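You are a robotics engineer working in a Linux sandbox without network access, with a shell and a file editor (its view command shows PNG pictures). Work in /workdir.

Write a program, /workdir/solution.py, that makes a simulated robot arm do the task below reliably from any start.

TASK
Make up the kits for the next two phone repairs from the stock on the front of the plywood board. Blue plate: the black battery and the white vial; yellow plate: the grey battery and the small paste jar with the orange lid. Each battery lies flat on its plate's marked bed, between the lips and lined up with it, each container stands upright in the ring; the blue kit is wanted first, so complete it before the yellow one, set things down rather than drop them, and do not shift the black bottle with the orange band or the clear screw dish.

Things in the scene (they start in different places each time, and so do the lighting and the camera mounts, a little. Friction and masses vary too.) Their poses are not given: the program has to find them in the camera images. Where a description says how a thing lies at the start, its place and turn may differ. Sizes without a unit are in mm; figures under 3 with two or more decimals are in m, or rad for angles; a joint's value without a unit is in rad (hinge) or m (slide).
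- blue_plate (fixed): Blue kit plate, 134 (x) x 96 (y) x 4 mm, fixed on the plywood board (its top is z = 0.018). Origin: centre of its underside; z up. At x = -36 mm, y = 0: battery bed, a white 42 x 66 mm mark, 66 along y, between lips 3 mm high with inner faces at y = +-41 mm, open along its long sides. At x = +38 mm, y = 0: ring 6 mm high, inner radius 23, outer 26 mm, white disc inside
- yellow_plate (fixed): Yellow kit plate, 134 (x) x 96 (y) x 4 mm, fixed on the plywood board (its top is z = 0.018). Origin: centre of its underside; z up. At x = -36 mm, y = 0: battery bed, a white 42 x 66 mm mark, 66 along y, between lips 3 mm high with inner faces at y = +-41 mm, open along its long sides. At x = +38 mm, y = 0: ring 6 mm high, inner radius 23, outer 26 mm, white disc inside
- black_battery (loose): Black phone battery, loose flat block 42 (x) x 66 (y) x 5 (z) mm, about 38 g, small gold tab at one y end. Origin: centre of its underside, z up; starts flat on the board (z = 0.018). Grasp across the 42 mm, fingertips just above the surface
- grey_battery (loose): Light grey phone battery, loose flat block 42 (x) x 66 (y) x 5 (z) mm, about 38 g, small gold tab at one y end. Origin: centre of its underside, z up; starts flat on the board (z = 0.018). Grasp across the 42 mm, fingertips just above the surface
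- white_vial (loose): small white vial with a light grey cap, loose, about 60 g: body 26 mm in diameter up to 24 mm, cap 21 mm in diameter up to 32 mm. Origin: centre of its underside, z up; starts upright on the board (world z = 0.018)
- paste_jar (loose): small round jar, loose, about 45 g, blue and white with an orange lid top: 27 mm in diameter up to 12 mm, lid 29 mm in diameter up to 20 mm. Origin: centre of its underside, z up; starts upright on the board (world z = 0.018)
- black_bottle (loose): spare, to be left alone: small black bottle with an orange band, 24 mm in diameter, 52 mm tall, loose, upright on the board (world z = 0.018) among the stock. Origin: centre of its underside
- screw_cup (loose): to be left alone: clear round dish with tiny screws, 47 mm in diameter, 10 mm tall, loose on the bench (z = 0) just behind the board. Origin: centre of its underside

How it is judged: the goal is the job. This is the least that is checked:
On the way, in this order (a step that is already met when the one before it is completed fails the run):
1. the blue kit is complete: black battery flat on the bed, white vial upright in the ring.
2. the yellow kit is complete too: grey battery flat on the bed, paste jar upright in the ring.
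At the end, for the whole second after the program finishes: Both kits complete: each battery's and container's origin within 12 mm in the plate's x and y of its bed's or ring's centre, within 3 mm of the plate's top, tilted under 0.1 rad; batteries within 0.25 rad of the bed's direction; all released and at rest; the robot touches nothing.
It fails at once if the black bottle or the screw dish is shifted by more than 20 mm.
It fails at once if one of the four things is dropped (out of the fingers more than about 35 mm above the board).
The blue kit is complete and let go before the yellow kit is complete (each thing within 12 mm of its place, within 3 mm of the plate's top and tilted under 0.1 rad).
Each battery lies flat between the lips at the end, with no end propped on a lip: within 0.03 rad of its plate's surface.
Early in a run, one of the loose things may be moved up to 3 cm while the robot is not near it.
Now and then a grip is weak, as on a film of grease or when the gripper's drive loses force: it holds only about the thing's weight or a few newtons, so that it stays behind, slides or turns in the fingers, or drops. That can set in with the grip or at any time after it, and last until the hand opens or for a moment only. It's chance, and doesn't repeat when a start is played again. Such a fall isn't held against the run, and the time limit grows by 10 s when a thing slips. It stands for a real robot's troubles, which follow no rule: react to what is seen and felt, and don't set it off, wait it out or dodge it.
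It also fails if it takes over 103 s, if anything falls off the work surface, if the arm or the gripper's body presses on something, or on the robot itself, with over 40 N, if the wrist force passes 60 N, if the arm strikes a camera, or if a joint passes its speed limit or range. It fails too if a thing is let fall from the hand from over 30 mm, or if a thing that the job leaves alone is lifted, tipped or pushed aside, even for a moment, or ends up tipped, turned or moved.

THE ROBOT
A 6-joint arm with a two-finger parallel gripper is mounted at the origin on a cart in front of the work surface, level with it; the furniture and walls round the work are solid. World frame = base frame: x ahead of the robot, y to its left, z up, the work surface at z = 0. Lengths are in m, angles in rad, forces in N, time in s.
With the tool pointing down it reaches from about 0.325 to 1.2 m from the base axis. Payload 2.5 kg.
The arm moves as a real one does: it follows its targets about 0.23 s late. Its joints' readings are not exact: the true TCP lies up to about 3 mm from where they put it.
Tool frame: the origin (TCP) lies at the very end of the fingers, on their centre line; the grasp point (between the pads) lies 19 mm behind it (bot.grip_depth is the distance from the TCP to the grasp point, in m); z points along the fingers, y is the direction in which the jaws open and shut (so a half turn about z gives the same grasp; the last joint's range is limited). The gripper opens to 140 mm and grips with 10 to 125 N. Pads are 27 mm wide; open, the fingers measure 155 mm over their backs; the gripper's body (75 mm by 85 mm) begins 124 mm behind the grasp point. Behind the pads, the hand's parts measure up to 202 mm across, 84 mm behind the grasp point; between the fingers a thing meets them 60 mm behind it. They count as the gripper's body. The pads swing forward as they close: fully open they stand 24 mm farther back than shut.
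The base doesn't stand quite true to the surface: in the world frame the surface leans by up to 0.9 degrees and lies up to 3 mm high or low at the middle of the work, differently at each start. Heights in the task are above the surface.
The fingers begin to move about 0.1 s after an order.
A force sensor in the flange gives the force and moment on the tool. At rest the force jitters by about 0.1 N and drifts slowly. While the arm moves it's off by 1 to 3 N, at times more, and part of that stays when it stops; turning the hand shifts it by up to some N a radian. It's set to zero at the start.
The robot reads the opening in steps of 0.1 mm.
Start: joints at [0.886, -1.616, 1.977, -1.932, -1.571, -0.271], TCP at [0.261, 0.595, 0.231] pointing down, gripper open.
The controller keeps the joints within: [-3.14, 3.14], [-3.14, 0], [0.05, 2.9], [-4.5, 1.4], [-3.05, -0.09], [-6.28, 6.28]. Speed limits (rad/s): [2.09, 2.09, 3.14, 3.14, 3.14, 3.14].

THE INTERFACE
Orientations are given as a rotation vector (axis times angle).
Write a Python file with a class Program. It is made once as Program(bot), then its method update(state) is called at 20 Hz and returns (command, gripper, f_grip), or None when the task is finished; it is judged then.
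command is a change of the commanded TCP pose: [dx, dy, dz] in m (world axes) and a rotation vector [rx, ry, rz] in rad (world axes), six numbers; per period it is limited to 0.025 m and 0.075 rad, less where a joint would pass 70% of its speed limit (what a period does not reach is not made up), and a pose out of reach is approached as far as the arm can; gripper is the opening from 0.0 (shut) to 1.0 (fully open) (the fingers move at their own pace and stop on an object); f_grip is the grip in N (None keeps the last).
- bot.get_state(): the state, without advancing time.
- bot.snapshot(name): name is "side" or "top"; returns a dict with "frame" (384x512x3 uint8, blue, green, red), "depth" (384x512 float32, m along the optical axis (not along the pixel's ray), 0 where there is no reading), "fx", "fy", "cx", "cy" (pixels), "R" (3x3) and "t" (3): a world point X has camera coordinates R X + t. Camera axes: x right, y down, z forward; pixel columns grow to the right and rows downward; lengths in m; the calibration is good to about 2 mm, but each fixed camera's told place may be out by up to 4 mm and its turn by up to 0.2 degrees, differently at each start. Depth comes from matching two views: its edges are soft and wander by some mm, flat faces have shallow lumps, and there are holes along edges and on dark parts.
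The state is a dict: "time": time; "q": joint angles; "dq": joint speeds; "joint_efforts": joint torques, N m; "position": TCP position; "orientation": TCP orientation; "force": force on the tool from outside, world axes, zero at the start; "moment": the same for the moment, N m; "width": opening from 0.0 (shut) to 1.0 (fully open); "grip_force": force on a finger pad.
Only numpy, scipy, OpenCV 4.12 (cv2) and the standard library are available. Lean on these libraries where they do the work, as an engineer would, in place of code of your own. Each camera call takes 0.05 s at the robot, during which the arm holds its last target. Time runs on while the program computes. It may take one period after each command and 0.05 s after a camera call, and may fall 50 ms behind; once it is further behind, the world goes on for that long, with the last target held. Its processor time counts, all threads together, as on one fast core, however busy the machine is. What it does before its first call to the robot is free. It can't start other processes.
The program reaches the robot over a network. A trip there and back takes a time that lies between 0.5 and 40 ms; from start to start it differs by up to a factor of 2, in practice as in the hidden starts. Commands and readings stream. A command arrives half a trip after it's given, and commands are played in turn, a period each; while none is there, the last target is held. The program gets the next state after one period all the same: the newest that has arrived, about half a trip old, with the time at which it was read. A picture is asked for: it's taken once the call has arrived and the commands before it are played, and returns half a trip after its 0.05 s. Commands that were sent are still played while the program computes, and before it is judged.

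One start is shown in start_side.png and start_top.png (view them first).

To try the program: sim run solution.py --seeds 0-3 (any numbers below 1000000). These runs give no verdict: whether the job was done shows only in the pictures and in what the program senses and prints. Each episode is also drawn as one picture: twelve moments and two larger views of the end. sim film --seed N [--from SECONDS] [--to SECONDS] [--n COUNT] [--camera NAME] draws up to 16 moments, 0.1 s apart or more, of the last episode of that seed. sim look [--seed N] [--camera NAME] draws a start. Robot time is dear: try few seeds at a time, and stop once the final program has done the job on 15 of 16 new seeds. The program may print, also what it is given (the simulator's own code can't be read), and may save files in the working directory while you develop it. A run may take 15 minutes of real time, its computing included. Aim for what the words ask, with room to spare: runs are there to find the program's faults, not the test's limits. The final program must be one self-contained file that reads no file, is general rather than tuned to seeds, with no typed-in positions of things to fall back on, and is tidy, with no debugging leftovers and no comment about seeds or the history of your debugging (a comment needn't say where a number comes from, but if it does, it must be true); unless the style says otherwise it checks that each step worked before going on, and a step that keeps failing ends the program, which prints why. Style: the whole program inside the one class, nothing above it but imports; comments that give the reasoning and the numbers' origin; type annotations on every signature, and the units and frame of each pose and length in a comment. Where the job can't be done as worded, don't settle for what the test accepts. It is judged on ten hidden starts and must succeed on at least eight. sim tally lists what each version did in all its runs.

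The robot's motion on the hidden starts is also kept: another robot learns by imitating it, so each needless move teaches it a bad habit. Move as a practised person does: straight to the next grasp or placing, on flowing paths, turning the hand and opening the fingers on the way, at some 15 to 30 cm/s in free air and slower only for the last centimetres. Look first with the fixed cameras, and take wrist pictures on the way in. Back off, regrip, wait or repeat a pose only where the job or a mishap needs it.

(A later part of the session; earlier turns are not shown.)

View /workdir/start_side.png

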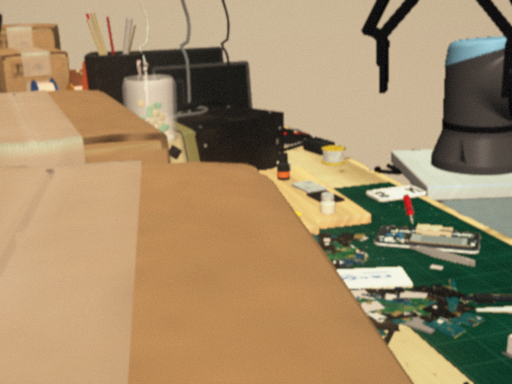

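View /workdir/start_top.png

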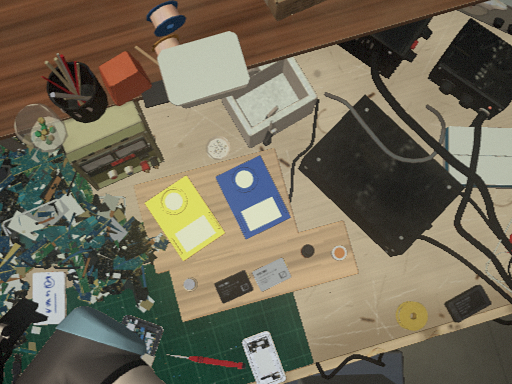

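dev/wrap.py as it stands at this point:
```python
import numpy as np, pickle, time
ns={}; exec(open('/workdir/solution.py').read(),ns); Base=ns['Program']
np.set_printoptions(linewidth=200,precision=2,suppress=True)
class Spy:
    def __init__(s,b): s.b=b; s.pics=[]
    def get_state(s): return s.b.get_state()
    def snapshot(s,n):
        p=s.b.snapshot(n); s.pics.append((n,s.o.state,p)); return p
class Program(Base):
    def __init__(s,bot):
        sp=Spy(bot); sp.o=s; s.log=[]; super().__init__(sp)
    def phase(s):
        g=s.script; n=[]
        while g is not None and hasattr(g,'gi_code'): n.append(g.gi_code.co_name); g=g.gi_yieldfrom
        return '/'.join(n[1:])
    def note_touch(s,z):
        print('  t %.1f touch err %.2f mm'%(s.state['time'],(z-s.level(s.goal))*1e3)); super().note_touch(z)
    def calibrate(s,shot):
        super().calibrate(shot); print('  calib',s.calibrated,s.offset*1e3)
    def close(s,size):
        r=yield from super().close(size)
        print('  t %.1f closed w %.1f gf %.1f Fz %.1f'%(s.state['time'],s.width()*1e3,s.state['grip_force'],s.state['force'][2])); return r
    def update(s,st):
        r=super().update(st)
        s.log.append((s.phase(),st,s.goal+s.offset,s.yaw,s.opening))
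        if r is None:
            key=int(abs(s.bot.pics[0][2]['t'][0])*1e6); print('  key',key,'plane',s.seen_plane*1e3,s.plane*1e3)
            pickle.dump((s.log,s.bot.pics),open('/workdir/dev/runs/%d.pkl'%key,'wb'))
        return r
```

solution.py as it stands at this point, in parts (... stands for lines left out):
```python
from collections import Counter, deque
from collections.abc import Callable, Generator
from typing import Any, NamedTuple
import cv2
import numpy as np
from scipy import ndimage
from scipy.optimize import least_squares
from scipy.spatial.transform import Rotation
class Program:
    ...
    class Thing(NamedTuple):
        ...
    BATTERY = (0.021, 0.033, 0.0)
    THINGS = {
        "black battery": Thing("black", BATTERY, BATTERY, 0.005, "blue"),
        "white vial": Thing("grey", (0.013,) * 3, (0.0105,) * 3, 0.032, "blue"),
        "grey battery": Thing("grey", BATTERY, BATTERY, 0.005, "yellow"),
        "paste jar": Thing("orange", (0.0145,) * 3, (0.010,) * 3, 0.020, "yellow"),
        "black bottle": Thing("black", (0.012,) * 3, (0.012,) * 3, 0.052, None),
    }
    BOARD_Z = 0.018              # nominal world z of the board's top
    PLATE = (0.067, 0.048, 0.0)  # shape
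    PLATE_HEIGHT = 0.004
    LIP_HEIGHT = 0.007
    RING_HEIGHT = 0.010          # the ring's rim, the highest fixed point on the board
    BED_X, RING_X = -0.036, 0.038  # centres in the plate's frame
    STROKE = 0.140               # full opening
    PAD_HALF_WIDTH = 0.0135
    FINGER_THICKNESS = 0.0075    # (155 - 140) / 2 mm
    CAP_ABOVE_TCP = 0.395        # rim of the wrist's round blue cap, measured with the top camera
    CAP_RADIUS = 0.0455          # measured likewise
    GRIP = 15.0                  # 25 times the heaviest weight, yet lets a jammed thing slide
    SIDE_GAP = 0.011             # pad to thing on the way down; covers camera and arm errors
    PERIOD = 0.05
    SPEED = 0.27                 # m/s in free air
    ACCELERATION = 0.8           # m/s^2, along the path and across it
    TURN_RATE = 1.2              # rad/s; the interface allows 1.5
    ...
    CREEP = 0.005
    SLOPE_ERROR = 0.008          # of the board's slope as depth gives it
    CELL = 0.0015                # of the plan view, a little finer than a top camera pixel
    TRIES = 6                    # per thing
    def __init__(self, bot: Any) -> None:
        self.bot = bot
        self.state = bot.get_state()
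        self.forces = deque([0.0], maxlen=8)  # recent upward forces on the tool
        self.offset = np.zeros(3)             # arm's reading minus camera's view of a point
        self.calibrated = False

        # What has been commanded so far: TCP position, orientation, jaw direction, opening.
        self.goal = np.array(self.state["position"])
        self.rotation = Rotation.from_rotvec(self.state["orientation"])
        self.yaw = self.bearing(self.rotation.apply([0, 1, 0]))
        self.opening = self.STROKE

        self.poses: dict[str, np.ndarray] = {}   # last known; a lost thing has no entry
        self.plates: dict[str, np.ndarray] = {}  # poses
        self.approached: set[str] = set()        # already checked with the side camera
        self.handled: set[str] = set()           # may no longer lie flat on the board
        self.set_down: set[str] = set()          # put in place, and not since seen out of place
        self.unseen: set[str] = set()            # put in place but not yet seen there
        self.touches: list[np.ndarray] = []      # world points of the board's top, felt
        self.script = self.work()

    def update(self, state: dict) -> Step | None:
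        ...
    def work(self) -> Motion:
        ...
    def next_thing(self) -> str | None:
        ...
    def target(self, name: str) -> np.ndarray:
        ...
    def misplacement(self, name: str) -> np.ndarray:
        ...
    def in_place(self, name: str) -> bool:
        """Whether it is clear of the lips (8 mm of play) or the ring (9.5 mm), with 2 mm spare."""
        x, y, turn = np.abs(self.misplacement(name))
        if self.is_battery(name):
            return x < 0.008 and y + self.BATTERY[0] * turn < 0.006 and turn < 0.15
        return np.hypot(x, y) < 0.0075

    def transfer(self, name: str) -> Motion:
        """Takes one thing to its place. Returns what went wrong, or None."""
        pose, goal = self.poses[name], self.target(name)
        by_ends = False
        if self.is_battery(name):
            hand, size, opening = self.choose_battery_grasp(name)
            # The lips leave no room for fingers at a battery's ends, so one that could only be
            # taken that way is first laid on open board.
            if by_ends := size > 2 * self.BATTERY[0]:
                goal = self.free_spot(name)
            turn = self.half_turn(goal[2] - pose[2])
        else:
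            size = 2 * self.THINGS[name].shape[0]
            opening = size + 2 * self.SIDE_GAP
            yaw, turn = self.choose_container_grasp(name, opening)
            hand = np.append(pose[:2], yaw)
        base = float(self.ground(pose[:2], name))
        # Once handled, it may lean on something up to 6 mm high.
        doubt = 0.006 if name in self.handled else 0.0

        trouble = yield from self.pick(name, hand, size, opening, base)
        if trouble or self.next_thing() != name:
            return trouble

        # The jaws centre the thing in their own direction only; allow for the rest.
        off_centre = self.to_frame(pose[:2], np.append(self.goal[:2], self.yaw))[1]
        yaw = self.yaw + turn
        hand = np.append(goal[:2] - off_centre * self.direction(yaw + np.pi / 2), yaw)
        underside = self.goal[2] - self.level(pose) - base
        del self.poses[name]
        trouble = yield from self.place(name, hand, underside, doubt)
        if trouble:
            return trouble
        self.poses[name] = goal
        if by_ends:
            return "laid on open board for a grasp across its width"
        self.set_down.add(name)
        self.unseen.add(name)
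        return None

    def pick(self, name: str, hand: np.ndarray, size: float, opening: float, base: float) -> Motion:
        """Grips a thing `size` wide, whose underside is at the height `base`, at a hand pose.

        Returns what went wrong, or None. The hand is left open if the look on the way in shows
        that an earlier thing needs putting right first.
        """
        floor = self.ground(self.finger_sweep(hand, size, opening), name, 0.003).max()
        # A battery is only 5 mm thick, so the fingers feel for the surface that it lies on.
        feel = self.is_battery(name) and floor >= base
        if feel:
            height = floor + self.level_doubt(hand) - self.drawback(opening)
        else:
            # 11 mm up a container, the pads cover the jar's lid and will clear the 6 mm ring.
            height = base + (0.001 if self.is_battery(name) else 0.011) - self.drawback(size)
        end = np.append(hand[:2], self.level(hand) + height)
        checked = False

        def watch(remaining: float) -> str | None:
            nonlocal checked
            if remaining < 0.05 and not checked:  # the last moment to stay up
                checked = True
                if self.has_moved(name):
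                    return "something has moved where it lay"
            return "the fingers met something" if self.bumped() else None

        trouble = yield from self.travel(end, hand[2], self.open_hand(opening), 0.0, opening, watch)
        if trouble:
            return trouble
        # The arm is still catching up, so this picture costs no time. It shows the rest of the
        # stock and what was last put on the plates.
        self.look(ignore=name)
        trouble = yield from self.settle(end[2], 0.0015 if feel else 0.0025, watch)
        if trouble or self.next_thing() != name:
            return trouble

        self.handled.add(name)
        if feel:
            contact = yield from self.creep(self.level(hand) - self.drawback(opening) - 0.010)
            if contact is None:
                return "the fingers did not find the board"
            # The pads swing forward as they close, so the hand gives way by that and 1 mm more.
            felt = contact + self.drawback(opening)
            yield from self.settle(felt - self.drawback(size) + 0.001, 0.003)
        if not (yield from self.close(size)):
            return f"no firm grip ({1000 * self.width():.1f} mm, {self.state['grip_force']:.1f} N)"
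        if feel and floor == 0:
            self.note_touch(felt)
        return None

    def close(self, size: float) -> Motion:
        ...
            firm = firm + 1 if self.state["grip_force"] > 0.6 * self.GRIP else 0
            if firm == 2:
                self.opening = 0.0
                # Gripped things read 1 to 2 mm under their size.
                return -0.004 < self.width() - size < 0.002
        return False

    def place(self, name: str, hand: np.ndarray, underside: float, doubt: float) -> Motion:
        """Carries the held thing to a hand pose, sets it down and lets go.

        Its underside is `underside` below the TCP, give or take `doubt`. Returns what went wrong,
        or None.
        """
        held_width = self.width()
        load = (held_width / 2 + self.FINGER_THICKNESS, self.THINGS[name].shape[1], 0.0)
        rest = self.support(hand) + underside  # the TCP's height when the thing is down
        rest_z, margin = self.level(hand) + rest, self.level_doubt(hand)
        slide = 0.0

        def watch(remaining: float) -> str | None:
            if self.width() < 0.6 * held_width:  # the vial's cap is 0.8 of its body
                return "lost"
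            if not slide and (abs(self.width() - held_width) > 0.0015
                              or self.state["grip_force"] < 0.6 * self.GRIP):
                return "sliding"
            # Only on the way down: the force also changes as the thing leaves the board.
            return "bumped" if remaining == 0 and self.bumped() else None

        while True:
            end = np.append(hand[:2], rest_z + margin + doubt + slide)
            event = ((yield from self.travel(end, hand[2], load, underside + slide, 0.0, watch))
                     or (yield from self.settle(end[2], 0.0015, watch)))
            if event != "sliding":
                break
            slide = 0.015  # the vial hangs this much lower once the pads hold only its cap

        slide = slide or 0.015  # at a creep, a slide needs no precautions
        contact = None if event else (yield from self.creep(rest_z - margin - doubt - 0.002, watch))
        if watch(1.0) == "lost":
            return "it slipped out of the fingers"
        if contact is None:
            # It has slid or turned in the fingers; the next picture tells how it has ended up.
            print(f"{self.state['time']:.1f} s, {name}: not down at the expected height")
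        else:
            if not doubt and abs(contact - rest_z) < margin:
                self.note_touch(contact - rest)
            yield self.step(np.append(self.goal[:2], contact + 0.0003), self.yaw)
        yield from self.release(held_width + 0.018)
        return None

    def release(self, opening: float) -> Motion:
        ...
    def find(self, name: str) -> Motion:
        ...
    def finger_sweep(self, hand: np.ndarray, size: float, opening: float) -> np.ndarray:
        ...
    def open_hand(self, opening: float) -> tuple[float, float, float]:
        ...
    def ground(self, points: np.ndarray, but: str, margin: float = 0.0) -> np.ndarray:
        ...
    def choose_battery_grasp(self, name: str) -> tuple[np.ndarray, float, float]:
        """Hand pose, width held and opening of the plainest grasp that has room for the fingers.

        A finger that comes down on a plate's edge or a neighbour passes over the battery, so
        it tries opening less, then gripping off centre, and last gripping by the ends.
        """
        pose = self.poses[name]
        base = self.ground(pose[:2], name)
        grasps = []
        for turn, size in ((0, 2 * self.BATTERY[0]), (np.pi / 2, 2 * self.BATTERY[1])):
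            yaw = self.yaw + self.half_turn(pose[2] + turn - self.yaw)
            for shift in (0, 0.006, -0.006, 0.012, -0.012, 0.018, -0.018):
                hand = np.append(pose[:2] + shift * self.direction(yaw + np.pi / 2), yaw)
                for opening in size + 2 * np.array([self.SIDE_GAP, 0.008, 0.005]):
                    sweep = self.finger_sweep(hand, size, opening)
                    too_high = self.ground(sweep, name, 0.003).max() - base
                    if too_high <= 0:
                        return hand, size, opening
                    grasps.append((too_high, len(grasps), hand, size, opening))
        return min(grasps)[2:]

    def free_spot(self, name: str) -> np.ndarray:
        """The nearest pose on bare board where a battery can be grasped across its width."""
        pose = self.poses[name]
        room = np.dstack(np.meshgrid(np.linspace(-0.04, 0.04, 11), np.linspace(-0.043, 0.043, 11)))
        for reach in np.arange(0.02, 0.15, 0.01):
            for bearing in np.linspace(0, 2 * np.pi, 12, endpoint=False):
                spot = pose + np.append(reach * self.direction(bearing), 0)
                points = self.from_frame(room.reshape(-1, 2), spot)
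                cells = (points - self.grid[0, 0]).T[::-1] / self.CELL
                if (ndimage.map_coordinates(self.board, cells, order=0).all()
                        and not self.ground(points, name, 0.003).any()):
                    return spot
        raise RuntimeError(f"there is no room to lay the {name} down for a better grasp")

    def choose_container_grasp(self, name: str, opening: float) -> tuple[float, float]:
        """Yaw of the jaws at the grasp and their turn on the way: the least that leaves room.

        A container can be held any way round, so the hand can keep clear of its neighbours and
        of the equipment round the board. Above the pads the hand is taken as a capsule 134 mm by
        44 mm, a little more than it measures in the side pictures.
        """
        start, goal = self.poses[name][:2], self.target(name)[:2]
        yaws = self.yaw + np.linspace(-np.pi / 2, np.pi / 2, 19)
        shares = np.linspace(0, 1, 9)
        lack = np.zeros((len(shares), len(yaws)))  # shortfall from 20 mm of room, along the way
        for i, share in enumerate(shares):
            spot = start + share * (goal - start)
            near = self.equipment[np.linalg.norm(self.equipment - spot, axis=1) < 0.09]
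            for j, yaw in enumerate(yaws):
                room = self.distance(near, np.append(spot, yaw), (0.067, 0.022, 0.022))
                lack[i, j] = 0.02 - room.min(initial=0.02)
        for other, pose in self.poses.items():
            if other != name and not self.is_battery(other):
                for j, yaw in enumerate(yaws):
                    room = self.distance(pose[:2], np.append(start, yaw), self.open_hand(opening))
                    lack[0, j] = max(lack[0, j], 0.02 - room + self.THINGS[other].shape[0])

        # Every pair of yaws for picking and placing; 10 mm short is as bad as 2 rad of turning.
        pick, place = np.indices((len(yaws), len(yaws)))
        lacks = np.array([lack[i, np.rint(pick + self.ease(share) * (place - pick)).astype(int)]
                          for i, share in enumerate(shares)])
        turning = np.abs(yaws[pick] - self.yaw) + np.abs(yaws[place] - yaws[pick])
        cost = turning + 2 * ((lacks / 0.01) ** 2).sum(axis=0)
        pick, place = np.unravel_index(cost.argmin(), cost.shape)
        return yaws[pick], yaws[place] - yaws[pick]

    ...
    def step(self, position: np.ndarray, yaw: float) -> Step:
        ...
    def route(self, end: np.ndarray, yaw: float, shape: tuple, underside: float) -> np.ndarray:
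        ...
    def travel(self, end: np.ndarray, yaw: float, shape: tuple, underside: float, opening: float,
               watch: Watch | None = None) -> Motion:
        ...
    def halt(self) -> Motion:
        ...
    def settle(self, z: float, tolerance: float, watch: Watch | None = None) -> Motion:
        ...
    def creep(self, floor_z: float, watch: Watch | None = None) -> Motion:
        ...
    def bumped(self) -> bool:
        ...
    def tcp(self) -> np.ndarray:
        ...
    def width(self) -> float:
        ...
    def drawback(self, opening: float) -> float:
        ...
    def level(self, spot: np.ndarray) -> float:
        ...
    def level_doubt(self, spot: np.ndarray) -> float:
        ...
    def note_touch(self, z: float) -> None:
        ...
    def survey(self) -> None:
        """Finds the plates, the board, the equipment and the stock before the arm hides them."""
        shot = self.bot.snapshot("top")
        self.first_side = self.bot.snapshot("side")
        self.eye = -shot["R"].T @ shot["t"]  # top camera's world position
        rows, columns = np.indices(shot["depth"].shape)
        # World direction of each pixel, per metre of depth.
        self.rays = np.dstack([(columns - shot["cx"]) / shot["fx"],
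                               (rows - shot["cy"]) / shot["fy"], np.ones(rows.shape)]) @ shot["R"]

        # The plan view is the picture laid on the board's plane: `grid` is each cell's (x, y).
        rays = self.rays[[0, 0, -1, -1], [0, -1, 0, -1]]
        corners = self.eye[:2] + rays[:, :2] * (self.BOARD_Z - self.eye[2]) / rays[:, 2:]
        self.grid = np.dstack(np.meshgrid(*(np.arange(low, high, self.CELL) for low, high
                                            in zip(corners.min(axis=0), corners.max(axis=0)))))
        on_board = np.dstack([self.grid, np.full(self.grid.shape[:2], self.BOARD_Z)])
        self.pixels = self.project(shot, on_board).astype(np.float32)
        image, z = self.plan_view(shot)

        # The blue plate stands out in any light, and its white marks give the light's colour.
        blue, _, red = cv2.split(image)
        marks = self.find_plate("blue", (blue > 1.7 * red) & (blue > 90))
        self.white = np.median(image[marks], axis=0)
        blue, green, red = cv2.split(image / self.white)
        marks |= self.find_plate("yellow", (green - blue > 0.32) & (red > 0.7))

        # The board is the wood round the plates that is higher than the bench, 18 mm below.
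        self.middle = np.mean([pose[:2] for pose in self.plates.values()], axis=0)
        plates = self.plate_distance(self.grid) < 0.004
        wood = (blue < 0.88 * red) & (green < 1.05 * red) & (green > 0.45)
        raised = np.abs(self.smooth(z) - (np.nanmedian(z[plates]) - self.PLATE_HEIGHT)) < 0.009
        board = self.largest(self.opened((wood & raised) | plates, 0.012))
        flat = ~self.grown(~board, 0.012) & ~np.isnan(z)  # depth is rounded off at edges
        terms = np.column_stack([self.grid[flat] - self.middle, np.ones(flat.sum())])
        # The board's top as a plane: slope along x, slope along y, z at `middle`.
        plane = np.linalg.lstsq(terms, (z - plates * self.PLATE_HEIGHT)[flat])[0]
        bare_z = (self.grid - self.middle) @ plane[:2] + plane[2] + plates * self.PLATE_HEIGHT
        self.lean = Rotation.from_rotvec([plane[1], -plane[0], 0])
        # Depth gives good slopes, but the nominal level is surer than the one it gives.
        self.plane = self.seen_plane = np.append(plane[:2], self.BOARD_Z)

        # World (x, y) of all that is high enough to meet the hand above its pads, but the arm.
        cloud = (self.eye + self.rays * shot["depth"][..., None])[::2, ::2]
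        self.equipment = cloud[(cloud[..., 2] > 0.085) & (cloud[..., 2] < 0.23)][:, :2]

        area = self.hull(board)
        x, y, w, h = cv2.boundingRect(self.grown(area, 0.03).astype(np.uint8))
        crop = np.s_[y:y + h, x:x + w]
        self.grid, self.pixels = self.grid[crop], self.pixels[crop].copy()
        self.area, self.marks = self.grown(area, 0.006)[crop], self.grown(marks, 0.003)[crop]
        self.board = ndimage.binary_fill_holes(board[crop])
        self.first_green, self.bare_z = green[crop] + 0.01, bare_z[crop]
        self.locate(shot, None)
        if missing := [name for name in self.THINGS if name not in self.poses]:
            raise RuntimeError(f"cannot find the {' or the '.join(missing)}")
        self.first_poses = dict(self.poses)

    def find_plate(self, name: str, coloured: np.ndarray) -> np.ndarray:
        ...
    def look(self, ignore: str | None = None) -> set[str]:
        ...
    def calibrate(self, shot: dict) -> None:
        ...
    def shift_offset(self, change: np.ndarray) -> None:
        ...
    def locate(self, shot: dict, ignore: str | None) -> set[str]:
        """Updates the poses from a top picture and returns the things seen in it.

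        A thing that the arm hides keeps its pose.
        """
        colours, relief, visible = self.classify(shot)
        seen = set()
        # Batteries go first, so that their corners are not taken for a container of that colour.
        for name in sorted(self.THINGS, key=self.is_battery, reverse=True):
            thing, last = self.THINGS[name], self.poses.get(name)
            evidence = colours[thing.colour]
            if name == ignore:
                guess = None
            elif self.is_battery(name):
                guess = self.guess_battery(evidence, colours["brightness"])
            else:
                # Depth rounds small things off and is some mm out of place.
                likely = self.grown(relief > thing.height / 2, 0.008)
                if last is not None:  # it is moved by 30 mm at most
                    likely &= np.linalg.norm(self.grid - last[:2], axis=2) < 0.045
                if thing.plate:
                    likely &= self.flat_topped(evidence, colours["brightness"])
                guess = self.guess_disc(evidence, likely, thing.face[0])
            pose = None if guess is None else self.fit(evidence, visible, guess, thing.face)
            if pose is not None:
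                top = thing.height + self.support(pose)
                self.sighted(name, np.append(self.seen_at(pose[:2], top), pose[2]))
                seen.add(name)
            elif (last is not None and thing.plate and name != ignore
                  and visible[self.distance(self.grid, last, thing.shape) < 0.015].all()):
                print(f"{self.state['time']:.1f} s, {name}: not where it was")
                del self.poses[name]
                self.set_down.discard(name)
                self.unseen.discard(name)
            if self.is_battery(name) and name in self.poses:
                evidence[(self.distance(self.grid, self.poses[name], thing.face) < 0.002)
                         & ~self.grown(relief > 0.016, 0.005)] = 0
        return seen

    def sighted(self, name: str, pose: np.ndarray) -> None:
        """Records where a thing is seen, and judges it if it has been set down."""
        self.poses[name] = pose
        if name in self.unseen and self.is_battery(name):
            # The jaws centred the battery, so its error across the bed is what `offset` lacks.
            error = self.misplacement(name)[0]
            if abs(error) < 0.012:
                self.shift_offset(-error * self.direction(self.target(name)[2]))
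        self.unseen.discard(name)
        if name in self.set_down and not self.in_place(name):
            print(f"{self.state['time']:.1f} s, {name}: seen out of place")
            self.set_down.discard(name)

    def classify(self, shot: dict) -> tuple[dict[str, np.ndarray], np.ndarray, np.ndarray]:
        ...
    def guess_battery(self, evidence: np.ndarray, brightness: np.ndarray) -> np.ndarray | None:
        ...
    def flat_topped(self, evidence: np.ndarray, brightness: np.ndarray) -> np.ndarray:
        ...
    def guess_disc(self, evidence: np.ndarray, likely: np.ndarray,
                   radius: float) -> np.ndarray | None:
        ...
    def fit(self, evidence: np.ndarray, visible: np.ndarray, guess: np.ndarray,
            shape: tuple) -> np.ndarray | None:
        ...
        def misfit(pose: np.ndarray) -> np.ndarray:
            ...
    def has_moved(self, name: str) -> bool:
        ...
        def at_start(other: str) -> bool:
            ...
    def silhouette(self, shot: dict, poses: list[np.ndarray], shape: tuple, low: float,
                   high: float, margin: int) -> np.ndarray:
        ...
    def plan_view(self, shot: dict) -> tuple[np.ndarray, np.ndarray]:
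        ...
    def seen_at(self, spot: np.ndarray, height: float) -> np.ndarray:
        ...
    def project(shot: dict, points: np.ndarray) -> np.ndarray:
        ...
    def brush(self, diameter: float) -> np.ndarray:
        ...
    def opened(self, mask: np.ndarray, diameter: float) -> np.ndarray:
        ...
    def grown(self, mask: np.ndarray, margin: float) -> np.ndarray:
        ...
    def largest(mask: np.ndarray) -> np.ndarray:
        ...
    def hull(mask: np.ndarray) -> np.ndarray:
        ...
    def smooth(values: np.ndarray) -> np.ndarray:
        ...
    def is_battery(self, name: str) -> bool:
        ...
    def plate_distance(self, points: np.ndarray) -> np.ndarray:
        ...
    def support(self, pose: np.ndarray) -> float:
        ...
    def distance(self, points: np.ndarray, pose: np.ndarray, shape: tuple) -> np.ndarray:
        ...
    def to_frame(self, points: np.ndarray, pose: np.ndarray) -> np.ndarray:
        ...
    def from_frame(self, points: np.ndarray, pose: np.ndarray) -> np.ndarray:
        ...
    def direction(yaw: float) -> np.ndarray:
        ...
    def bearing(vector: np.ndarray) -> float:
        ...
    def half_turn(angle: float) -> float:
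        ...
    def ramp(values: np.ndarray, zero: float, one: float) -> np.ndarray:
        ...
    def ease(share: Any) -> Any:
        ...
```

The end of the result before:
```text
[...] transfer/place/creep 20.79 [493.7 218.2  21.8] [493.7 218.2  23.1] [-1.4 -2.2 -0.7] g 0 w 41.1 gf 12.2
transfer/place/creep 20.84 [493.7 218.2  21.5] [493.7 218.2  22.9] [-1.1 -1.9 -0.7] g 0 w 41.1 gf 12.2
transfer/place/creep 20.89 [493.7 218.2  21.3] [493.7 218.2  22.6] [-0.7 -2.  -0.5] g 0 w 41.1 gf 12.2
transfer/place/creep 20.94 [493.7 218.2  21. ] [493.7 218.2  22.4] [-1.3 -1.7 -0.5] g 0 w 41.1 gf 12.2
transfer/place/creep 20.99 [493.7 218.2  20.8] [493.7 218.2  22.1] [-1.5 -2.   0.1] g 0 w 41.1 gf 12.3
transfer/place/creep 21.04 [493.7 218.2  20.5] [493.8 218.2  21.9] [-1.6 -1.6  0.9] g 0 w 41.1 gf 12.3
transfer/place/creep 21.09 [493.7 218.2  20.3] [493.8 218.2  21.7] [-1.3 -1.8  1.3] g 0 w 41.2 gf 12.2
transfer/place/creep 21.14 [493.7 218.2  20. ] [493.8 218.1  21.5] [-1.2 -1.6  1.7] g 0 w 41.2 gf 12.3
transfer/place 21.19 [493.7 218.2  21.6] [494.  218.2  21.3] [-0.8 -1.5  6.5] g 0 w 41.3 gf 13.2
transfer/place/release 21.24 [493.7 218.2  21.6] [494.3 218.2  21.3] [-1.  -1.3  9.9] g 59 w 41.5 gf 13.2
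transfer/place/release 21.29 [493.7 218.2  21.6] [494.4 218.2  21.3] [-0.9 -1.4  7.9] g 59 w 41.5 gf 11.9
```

```bash
cd /workdir; python3 - <<'E'
s=open('solution.py').read()
def rep(a,b):
    global s
    assert s.count(a)==1,(a,s.count(a)); s=s.replace(a,b)
a=s.index("    def transfer(self"); b=s.index("    def pick(self")
s=s[:a]+'''    def transfer(self, name: str) -> Motion:
        """Takes one thing to its place. Returns what went wrong, or None."""
        pose, goal = self.poses[name], self.target(name)
        base = float(self.ground(pose[:2], name))
        doubt = 0.006 if name in self.handled else 0.0  # it may lean on the 6 mm ring, at worst
        if self.is_battery(name):
            hand, size, opening = self.choose_battery_grasp(name)
            turn = self.half_turn(goal[2] - pose[2])
            if size > 2 * self.BATTERY[0]:
                # Fingers at its ends would only just fit between the lips, and could not open
                # there. Shifted a little, one stops on a lip, with the battery 2 mm from down.
                goal[:2] += 0.0025 * self.direction(goal[2] + np.pi / 2)
                doubt += 0.002
        else:
            size = 2 * self.THINGS[name].shape[0]
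            opening = size + 2 * self.SIDE_GAP
            yaw, turn = self.choose_container_grasp(name, opening)
            hand = np.append(pose[:2], yaw)

        trouble = yield from self.pick(name, hand, size, opening, base)
        if trouble or self.next_thing() != name:
            return trouble

        # The jaws centre the thing in their own direction only; allow for the rest.
        off_centre = self.to_frame(pose[:2], np.append(self.goal[:2], self.yaw))[1]
        yaw = self.yaw + turn
        hand = np.append(goal[:2] - off_centre * self.direction(yaw + np.pi / 2), yaw)
        underside = self.goal[2] - self.level(pose) - base
        del self.poses[name]
        trouble = yield from self.place(name, hand, underside, doubt)
        if not trouble:
            self.poses[name] = goal
            self.set_down.add(name)
            self.unseen[name] = np.append(goal[:2], yaw)
        return trouble

'''+s[b:]
a=s.index("    def free_spot"); b=s.index("    def choose_container_grasp")
s=s[:a]+s[b:]
rep("        self.board = ndimage.binary_fill_holes(board[crop])\n","")
rep('''            for shift in (0, 0.006, -0.006, 0.012, -0.012, 0.018, -0.018):
''','''            # Off centre by no more than leaves 20 mm of the pads on the battery.
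            most = sum(self.BATTERY) - size / 2 + self.PAD_HALF_WIDTH - 0.020
            for shift in most * np.array([0, 1, -1, 2, -2, 3, -3, 4, -4]) / 4:
''')
rep('''        self.unseen: set[str] = set()            # put in place but not yet seen there
''','''        self.unseen: dict[str, np.ndarray] = {}  # put down but not yet seen: pose between the jaws
''')
rep('''                self.set_down.discard(name)
                self.unseen.discard(name)
''','''                self.set_down.discard(name)
                self.unseen.pop(name, None)
''')
rep('''        if name in self.unseen and self.is_battery(name):
            # The jaws centred the battery, so its error across the bed is what `offset` lacks.
            error = self.misplacement(name)[0]
            if abs(error) < 0.012:
                self.shift_offset(-error * self.direction(self.target(name)[2]))
        self.unseen.discard(name)
''','''        meant = self.unseen.pop(name, None)
        if meant is not None and self.is_battery(name):
            # The jaws centred the battery, so its error in their direction is what `offset` lacks.
            error = self.to_frame(pose[:2], meant)[0]
            if abs(error) < 0.012:
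                self.shift_offset(-error * self.direction(meant[2]))
''')
a=s.index("    def place(self"); b=s.index("        if watch(1.0) ==")
s=s[:a]+'''    def place(self, name: str, hand: np.ndarray, underside: float, doubt: float) -> Motion:
        """Carries the held thing to a hand pose, sets it down and lets go.

        Its underside is `underside` below the TCP, give or take `doubt`. Returns what went wrong,
        or None.
        """
        thing, held_width = self.THINGS[name], self.width()
        load = (held_width / 2 + self.FINGER_THICKNESS, thing.shape[1], 0.0)
        rest = self.PLATE_HEIGHT + underside  # the TCP's height when the thing is down
        rest_z, margin = self.level(hand) + rest, self.level_doubt(hand) + doubt
        wary = False

        def narrowed() -> bool:
            return self.width() < held_width - 0.0015

        def watch(remaining: float) -> str | None:
            if self.width() < 0.6 * held_width:  # the vial's cap is 0.8 of its body
                return "lost"
            # A sound grip keeps over 0.9 of its force.
            if not wary and (narrowed() or self.state["grip_force"] < 0.85 * self.GRIP):
                return "sliding"
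            # Only on the way down: the force also changes as the thing leaves the board.
            return "bumped" if remaining == 0 and self.bumped() else None

        def carry(slide: float) -> Program.Motion:
            end = np.append(hand[:2], rest_z + margin + slide)
            hanging = underside + slide * narrowed()
            return ((yield from self.travel(end, hand[2], load, hanging, 0.0, watch))
                    or (yield from self.settle(end[2], 0.0015, watch)))

        event = yield from carry(0.0)
        wary = True
        if event == "sliding":
            # It may now hang lower by all that the pads covered, so start feeling that much sooner.
            event = yield from carry(0.65 * thing.height)
        contact = None if event else (yield from self.creep(rest_z - margin - 0.002, watch))
'''+s[b:]
open('solution.py','w').write(s)
E
sim run dev/wrap.py --seeds 32,34,35,36 | grep -v drawn
```

```text
seed 32: ran (44.43 s, 0.95 s of it while the program computed)
  peaks (forces smoothed over 0.04 s; joint_speed as a share of its limit): {'wrist_N': 18.73, 'joint_speed': 0.51}
  printed:
    1.7 s, black battery: something has moved where it lay
      calib True [ 1.7  -6.19  0.  ]
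      t 6.2 closed w 0.0 gf 1.5 Fz 2.6
    6.2 s, black battery: no firm grip (0.0 mm, 1.5 N)
      t 11.7 closed w 62.9 gf 15.9 Fz -0.3
      t 11.7 touch err 2.70 mm
      t 18.2 closed w 24.8 gf 14.5 Fz 4.7
    18.9 s, white vial: it slipped out of the fingers
      t 22.1 closed w 24.8 gf 14.5 Fz 4.9
      t 35.1 closed w 41.1 gf 14.6 Fz 0.2
      t 35.1 touch err -0.05 mm
      t 37.0 touch err 0.61 mm
      t 39.4 closed w 27.1 gf 15.3 Fz 4.8
      t 41.5 touch err 1.58 mm
    Both kits seen complete at 43.0 s. Off centre, in mm: black battery [-0.6  4. ], grey battery [2.9 0.6], paste jar [ 1.4 -0.4], white vial [-0.8 -1.2]
      key 223105 plane [ 1.93  4.36 18.  ] [12.15  5.98 21.8 ]
seed 34: ran (26.8 s, 0.67 s of it while the program computed)
  peaks (forces smoothed over 0.04 s; joint_speed as a share of its limit): {'wrist_N': 15.4, 'joint_speed': 0.42}
  printed:
      calib True [2.68 1.22 0.  ]
      t 5.7 closed w 40.9 gf 14.8 Fz -0.6
      t 5.7 touch err -1.79 mm
      t 7.7 touch err 0.25 mm
    8.6 s, white vial: something has moved where it lay
      t 11.7 closed w 24.7 gf 14.4 Fz 6.0
      t 13.7 touch err 1.16 mm
      t 17.0 closed w 41.0 gf 14.8 Fz -0.9
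      t 17.0 touch err 0.14 mm
      t 19.4 touch err -0.31 mm
      t 21.5 closed w 27.1 gf 15.3 Fz 4.6
      t 23.6 touch err 0.42 mm
    Both kits seen complete at 25.4 s. Off centre, in mm: black battery [ 1.1 -0.5], grey battery [-0.4 -0.1], paste jar [-0.6  0.3], white vial [ 0.5 -0.2]
      key 231424 plane [-4.89  0.26 18.  ] [ 1.19  4.29 17.35]
seed 35: ran (25.02 s, 0.54 s of it while the program computed)
  peaks (forces smoothed over 0.04 s; joint_speed as a share of its limit): {'wrist_N': 24.36, 'joint_speed': 0.51}
  printed:
      calib True [ 2.92 -1.54  0.  ]
      t 4.5 closed w 40.9 gf 14.8 Fz -0.5
      t 4.5 touch err 3.43 mm
      t 6.6 touch err -0.54 mm
      t 9.3 closed w 24.7 gf 14.5 Fz 6.2
      t 11.9 touch err 0.30 mm
      t 15.2 closed w 40.9 gf 14.8 Fz -1.0
      t 15.2 touch err 0.16 mm
      t 17.4 touch err -0.39 mm
      t 19.6 closed w 27.1 gf 15.3 Fz 3.9
      t 22.1 touch err 0.02 mm
    Both kits seen complete at 23.6 s. Off centre, in mm: black battery [1.9 0.1], grey battery [-0.1  0.1], paste jar [0.2 0.4], white vial [0.7 0.4]
      key 217909 plane [ 4.44 11.66 18.  ] [ 0.81 10.95 20.86]
seed 36: ran (34.68 s, 0.84 s of it while the program computed)
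  peaks (forces smoothed over 0.04 s; joint_speed as a share of its limit): {'wrist_N': 14.14, 'joint_speed': 0.37}
  printed:
      calib True [1.7  2.95 0.  ]
      t 4.7 closed w 40.9 gf 14.8 Fz -1.8
      t 4.7 touch err 2.86 mm
      t 7.0 touch err -0.50 mm
      t 9.3 closed w 24.7 gf 14.4 Fz 5.7
    10.0 s, white vial: it slipped out of the fingers
      t 13.2 closed w 24.7 gf 14.5 Fz 5.7
      t 19.6 closed w 41.0 gf 14.8 Fz -1.0
      t 19.6 touch err -0.23 mm
      t 21.8 touch err 0.66 mm
      t 24.4 closed w 27.1 gf 15.3 Fz 4.0
    24.9 s, paste jar: it slipped out of the fingers
      t 27.9 closed w 27.1 gf 15.3 Fz 4.2
    Both kits seen complete at 33.3 s. Off centre, in mm: black battery [ 1.5 -1. ], grey battery [-0.1  0.1], paste jar [0.2 0.7], white vial [ 0.7 -0.2]
      key 237405 plane [-6.22 -6.23 18.  ] [-7.56 -0.88 20.77]
4 run
```

```bash
cd /workdir; cat > dev/v13.py <<'E'
import pickle,numpy as np,sys
for k in sys.argv[1:]:
    log,_=pickle.load(open('dev/runs/%s.pkl'%k,'rb')); cur=[]
    for t,s,*_ in log:
        if 'place' in t and 'release' not in t: cur.append((s['time'],s['grip_force'],s['width']*140,*s['position']*1e3))
        elif cur:
            a=np.array(cur); cur=[]; bad=np.nonzero(a[:,1]<13.8)[0]
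            if len(bad):
                i=bad[0]; print(k,'t0 %.1f onset +%.2f of %.2f dz %.1f dxy %.0f'%(a[0,0],a[i,0]-a[0,0],a[-1,0]-a[0,0],a[i,5]-a[0,5],np.linalg.norm(a[i,3:5]-a[0,3:5])),' '.join('%.0f/%.1f'%(g,w) for g,w in a[i:i+14,1:3]))
E
python3 dev/v13.py 239519 240341 223105 237405 231424 217909
cat > dev/plot.py <<'E'
import pickle,numpy as np,sys,cv2
ims=[]
for k in sys.argv[1:]:
    log,_=pickle.load(open('dev/runs/%s.pkl'%k,'rb'))
    t=np.array([l[1]['time'] for l in log]); P=np.array([l[1]['position'] for l in log]); w=np.array([l[1]['width'] for l in log])
    ok=np.r_[True,np.diff(t)>0]; t,P,w=t[ok],P[ok],w[ok]
    v=np.linalg.norm(np.gradient(P,t,axis=0),axis=1); im=np.full((420,1900,3),255,'u1')
    for y in (0,.1,.2,.3): cv2.line(im,(0,int(410-y*1200)),(1500,int(410-y*1200)),(220,220,220))
    for val,c in((v*1200,(0,0,255)),(P[:,2]*2400,(255,0,0)),(w*200,(0,150,0))): cv2.polylines(im,[np.c_[t*58,410-val].astype('i4')],False,c,1,cv2.LINE_AA)
    cv2.polylines(im,[np.c_[1500+(.62-P[:,1])*650,410-(P[:,0]-.22)*1000].astype('i4')],False,(0,0,0),1,cv2.LINE_AA); ims.append(im)
    # level distance from the final spot when 6 mm / 22 mm above each low point
    out=[]
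    for i in range(1,len(log)):
        if (log[i][0].endswith('release') or 'close' in log[i][0]) and log[i-1][0]!=log[i][0]:
            e=log[i][1]['position']; r=[]
            for h in (.006,.022):
                j=i
                while log[j][1]['position'][2]<e[2]+h: j-=1
                r.append(np.linalg.norm(log[j][1]['position'][:2]-e[:2])*1e3)
            out.append('%s %.1f/%.1f'%(log[i][0][-5:],*r))
    print(k,*out)
cv2.imwrite('dev/z.png',np.vstack(ims))
E
python3 dev/plot.py 217909 215681 231424
```

View /workdir/dev/z.png

```text
239519 t0 16.1 onset +0.20 of 0.35 dz 1.3 dxy 0 7/41.5 2/41.8 0/35.7 0/15.6
239519 t0 20.4 onset +0.25 of 3.25 dz 3.4 dxy 0 9/41.3 8/41.4 8/41.4 8/41.4 8/41.4 8/41.4 8/41.4 8/41.4 8/41.4 8/41.4 8/41.4 8/41.4 8/41.4 8/41.4
240341 t0 18.7 onset +0.45 of 2.45 dz 16.8 dxy 6 13/41.1 12/41.1 12/41.1 12/41.1 12/41.1 12/41.1 12/41.1 12/41.1 12/41.1 12/41.1 12/41.1 12/41.1 12/41.1 12/41.1
240341 t0 23.6 onset +0.20 of 0.40 dz 1.2 dxy 0 12/27.4 5/28.0 4/28.2 0/24.1 0/4.1
240341 t0 27.1 onset +0.20 of 0.40 dz 1.2 dxy 0 12/27.4 2/28.5 1/28.5 0/24.8 0/4.8
223105 t0 18.2 onset +0.20 of 0.60 dz 1.3 dxy 0 12/25.0 3/25.6 2/25.6 2/25.6 1/25.6 0/24.4 3/20.7 1/20.7 0/12.2
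223105 t0 22.1 onset +0.50 of 9.60 dz 32.8 dxy 0 12/24.9 11/25.0 11/25.0 11/25.0 11/25.0 11/25.0 11/25.0 11/25.0 11/25.0 11/25.0 11/25.0 11/25.0 11/25.0 11/25.0
237405 t0 9.3 onset +0.20 of 0.65 dz 1.1 dxy 0 6/25.4 3/25.6 2/25.6 2/25.6 1/25.6 1/25.2 6/20.4 2/20.7 1/20.7 0/13.5
237405 t0 24.4 onset +0.20 of 0.40 dz 1.2 dxy 0 5/28.0 3/28.4 1/28.4 0/27.8 0/9.4
217909 close 0.1/1.8 lease 1.8/21.7 close 0.5/3.1 lease 2.0/23.7 close 1.1/3.6 lease 1.9/21.4 close 1.1/9.0 lease 1.8/22.5
215681 close 0.1/3.3 lease 2.6/29.4 close 0.6/3.2 lease 2.5/31.1 close 1.2/3.9 lease 1.7/26.8 close 1.1/8.0 lease 2.6/32.5
231424 close 0.0/2.9 lease 1.8/20.6 close 0.6/3.5 lease 2.4/21.6 close 1.2/3.7 lease 0.9/3.9 close 1.3/10.1 lease 2.4/22.0
```

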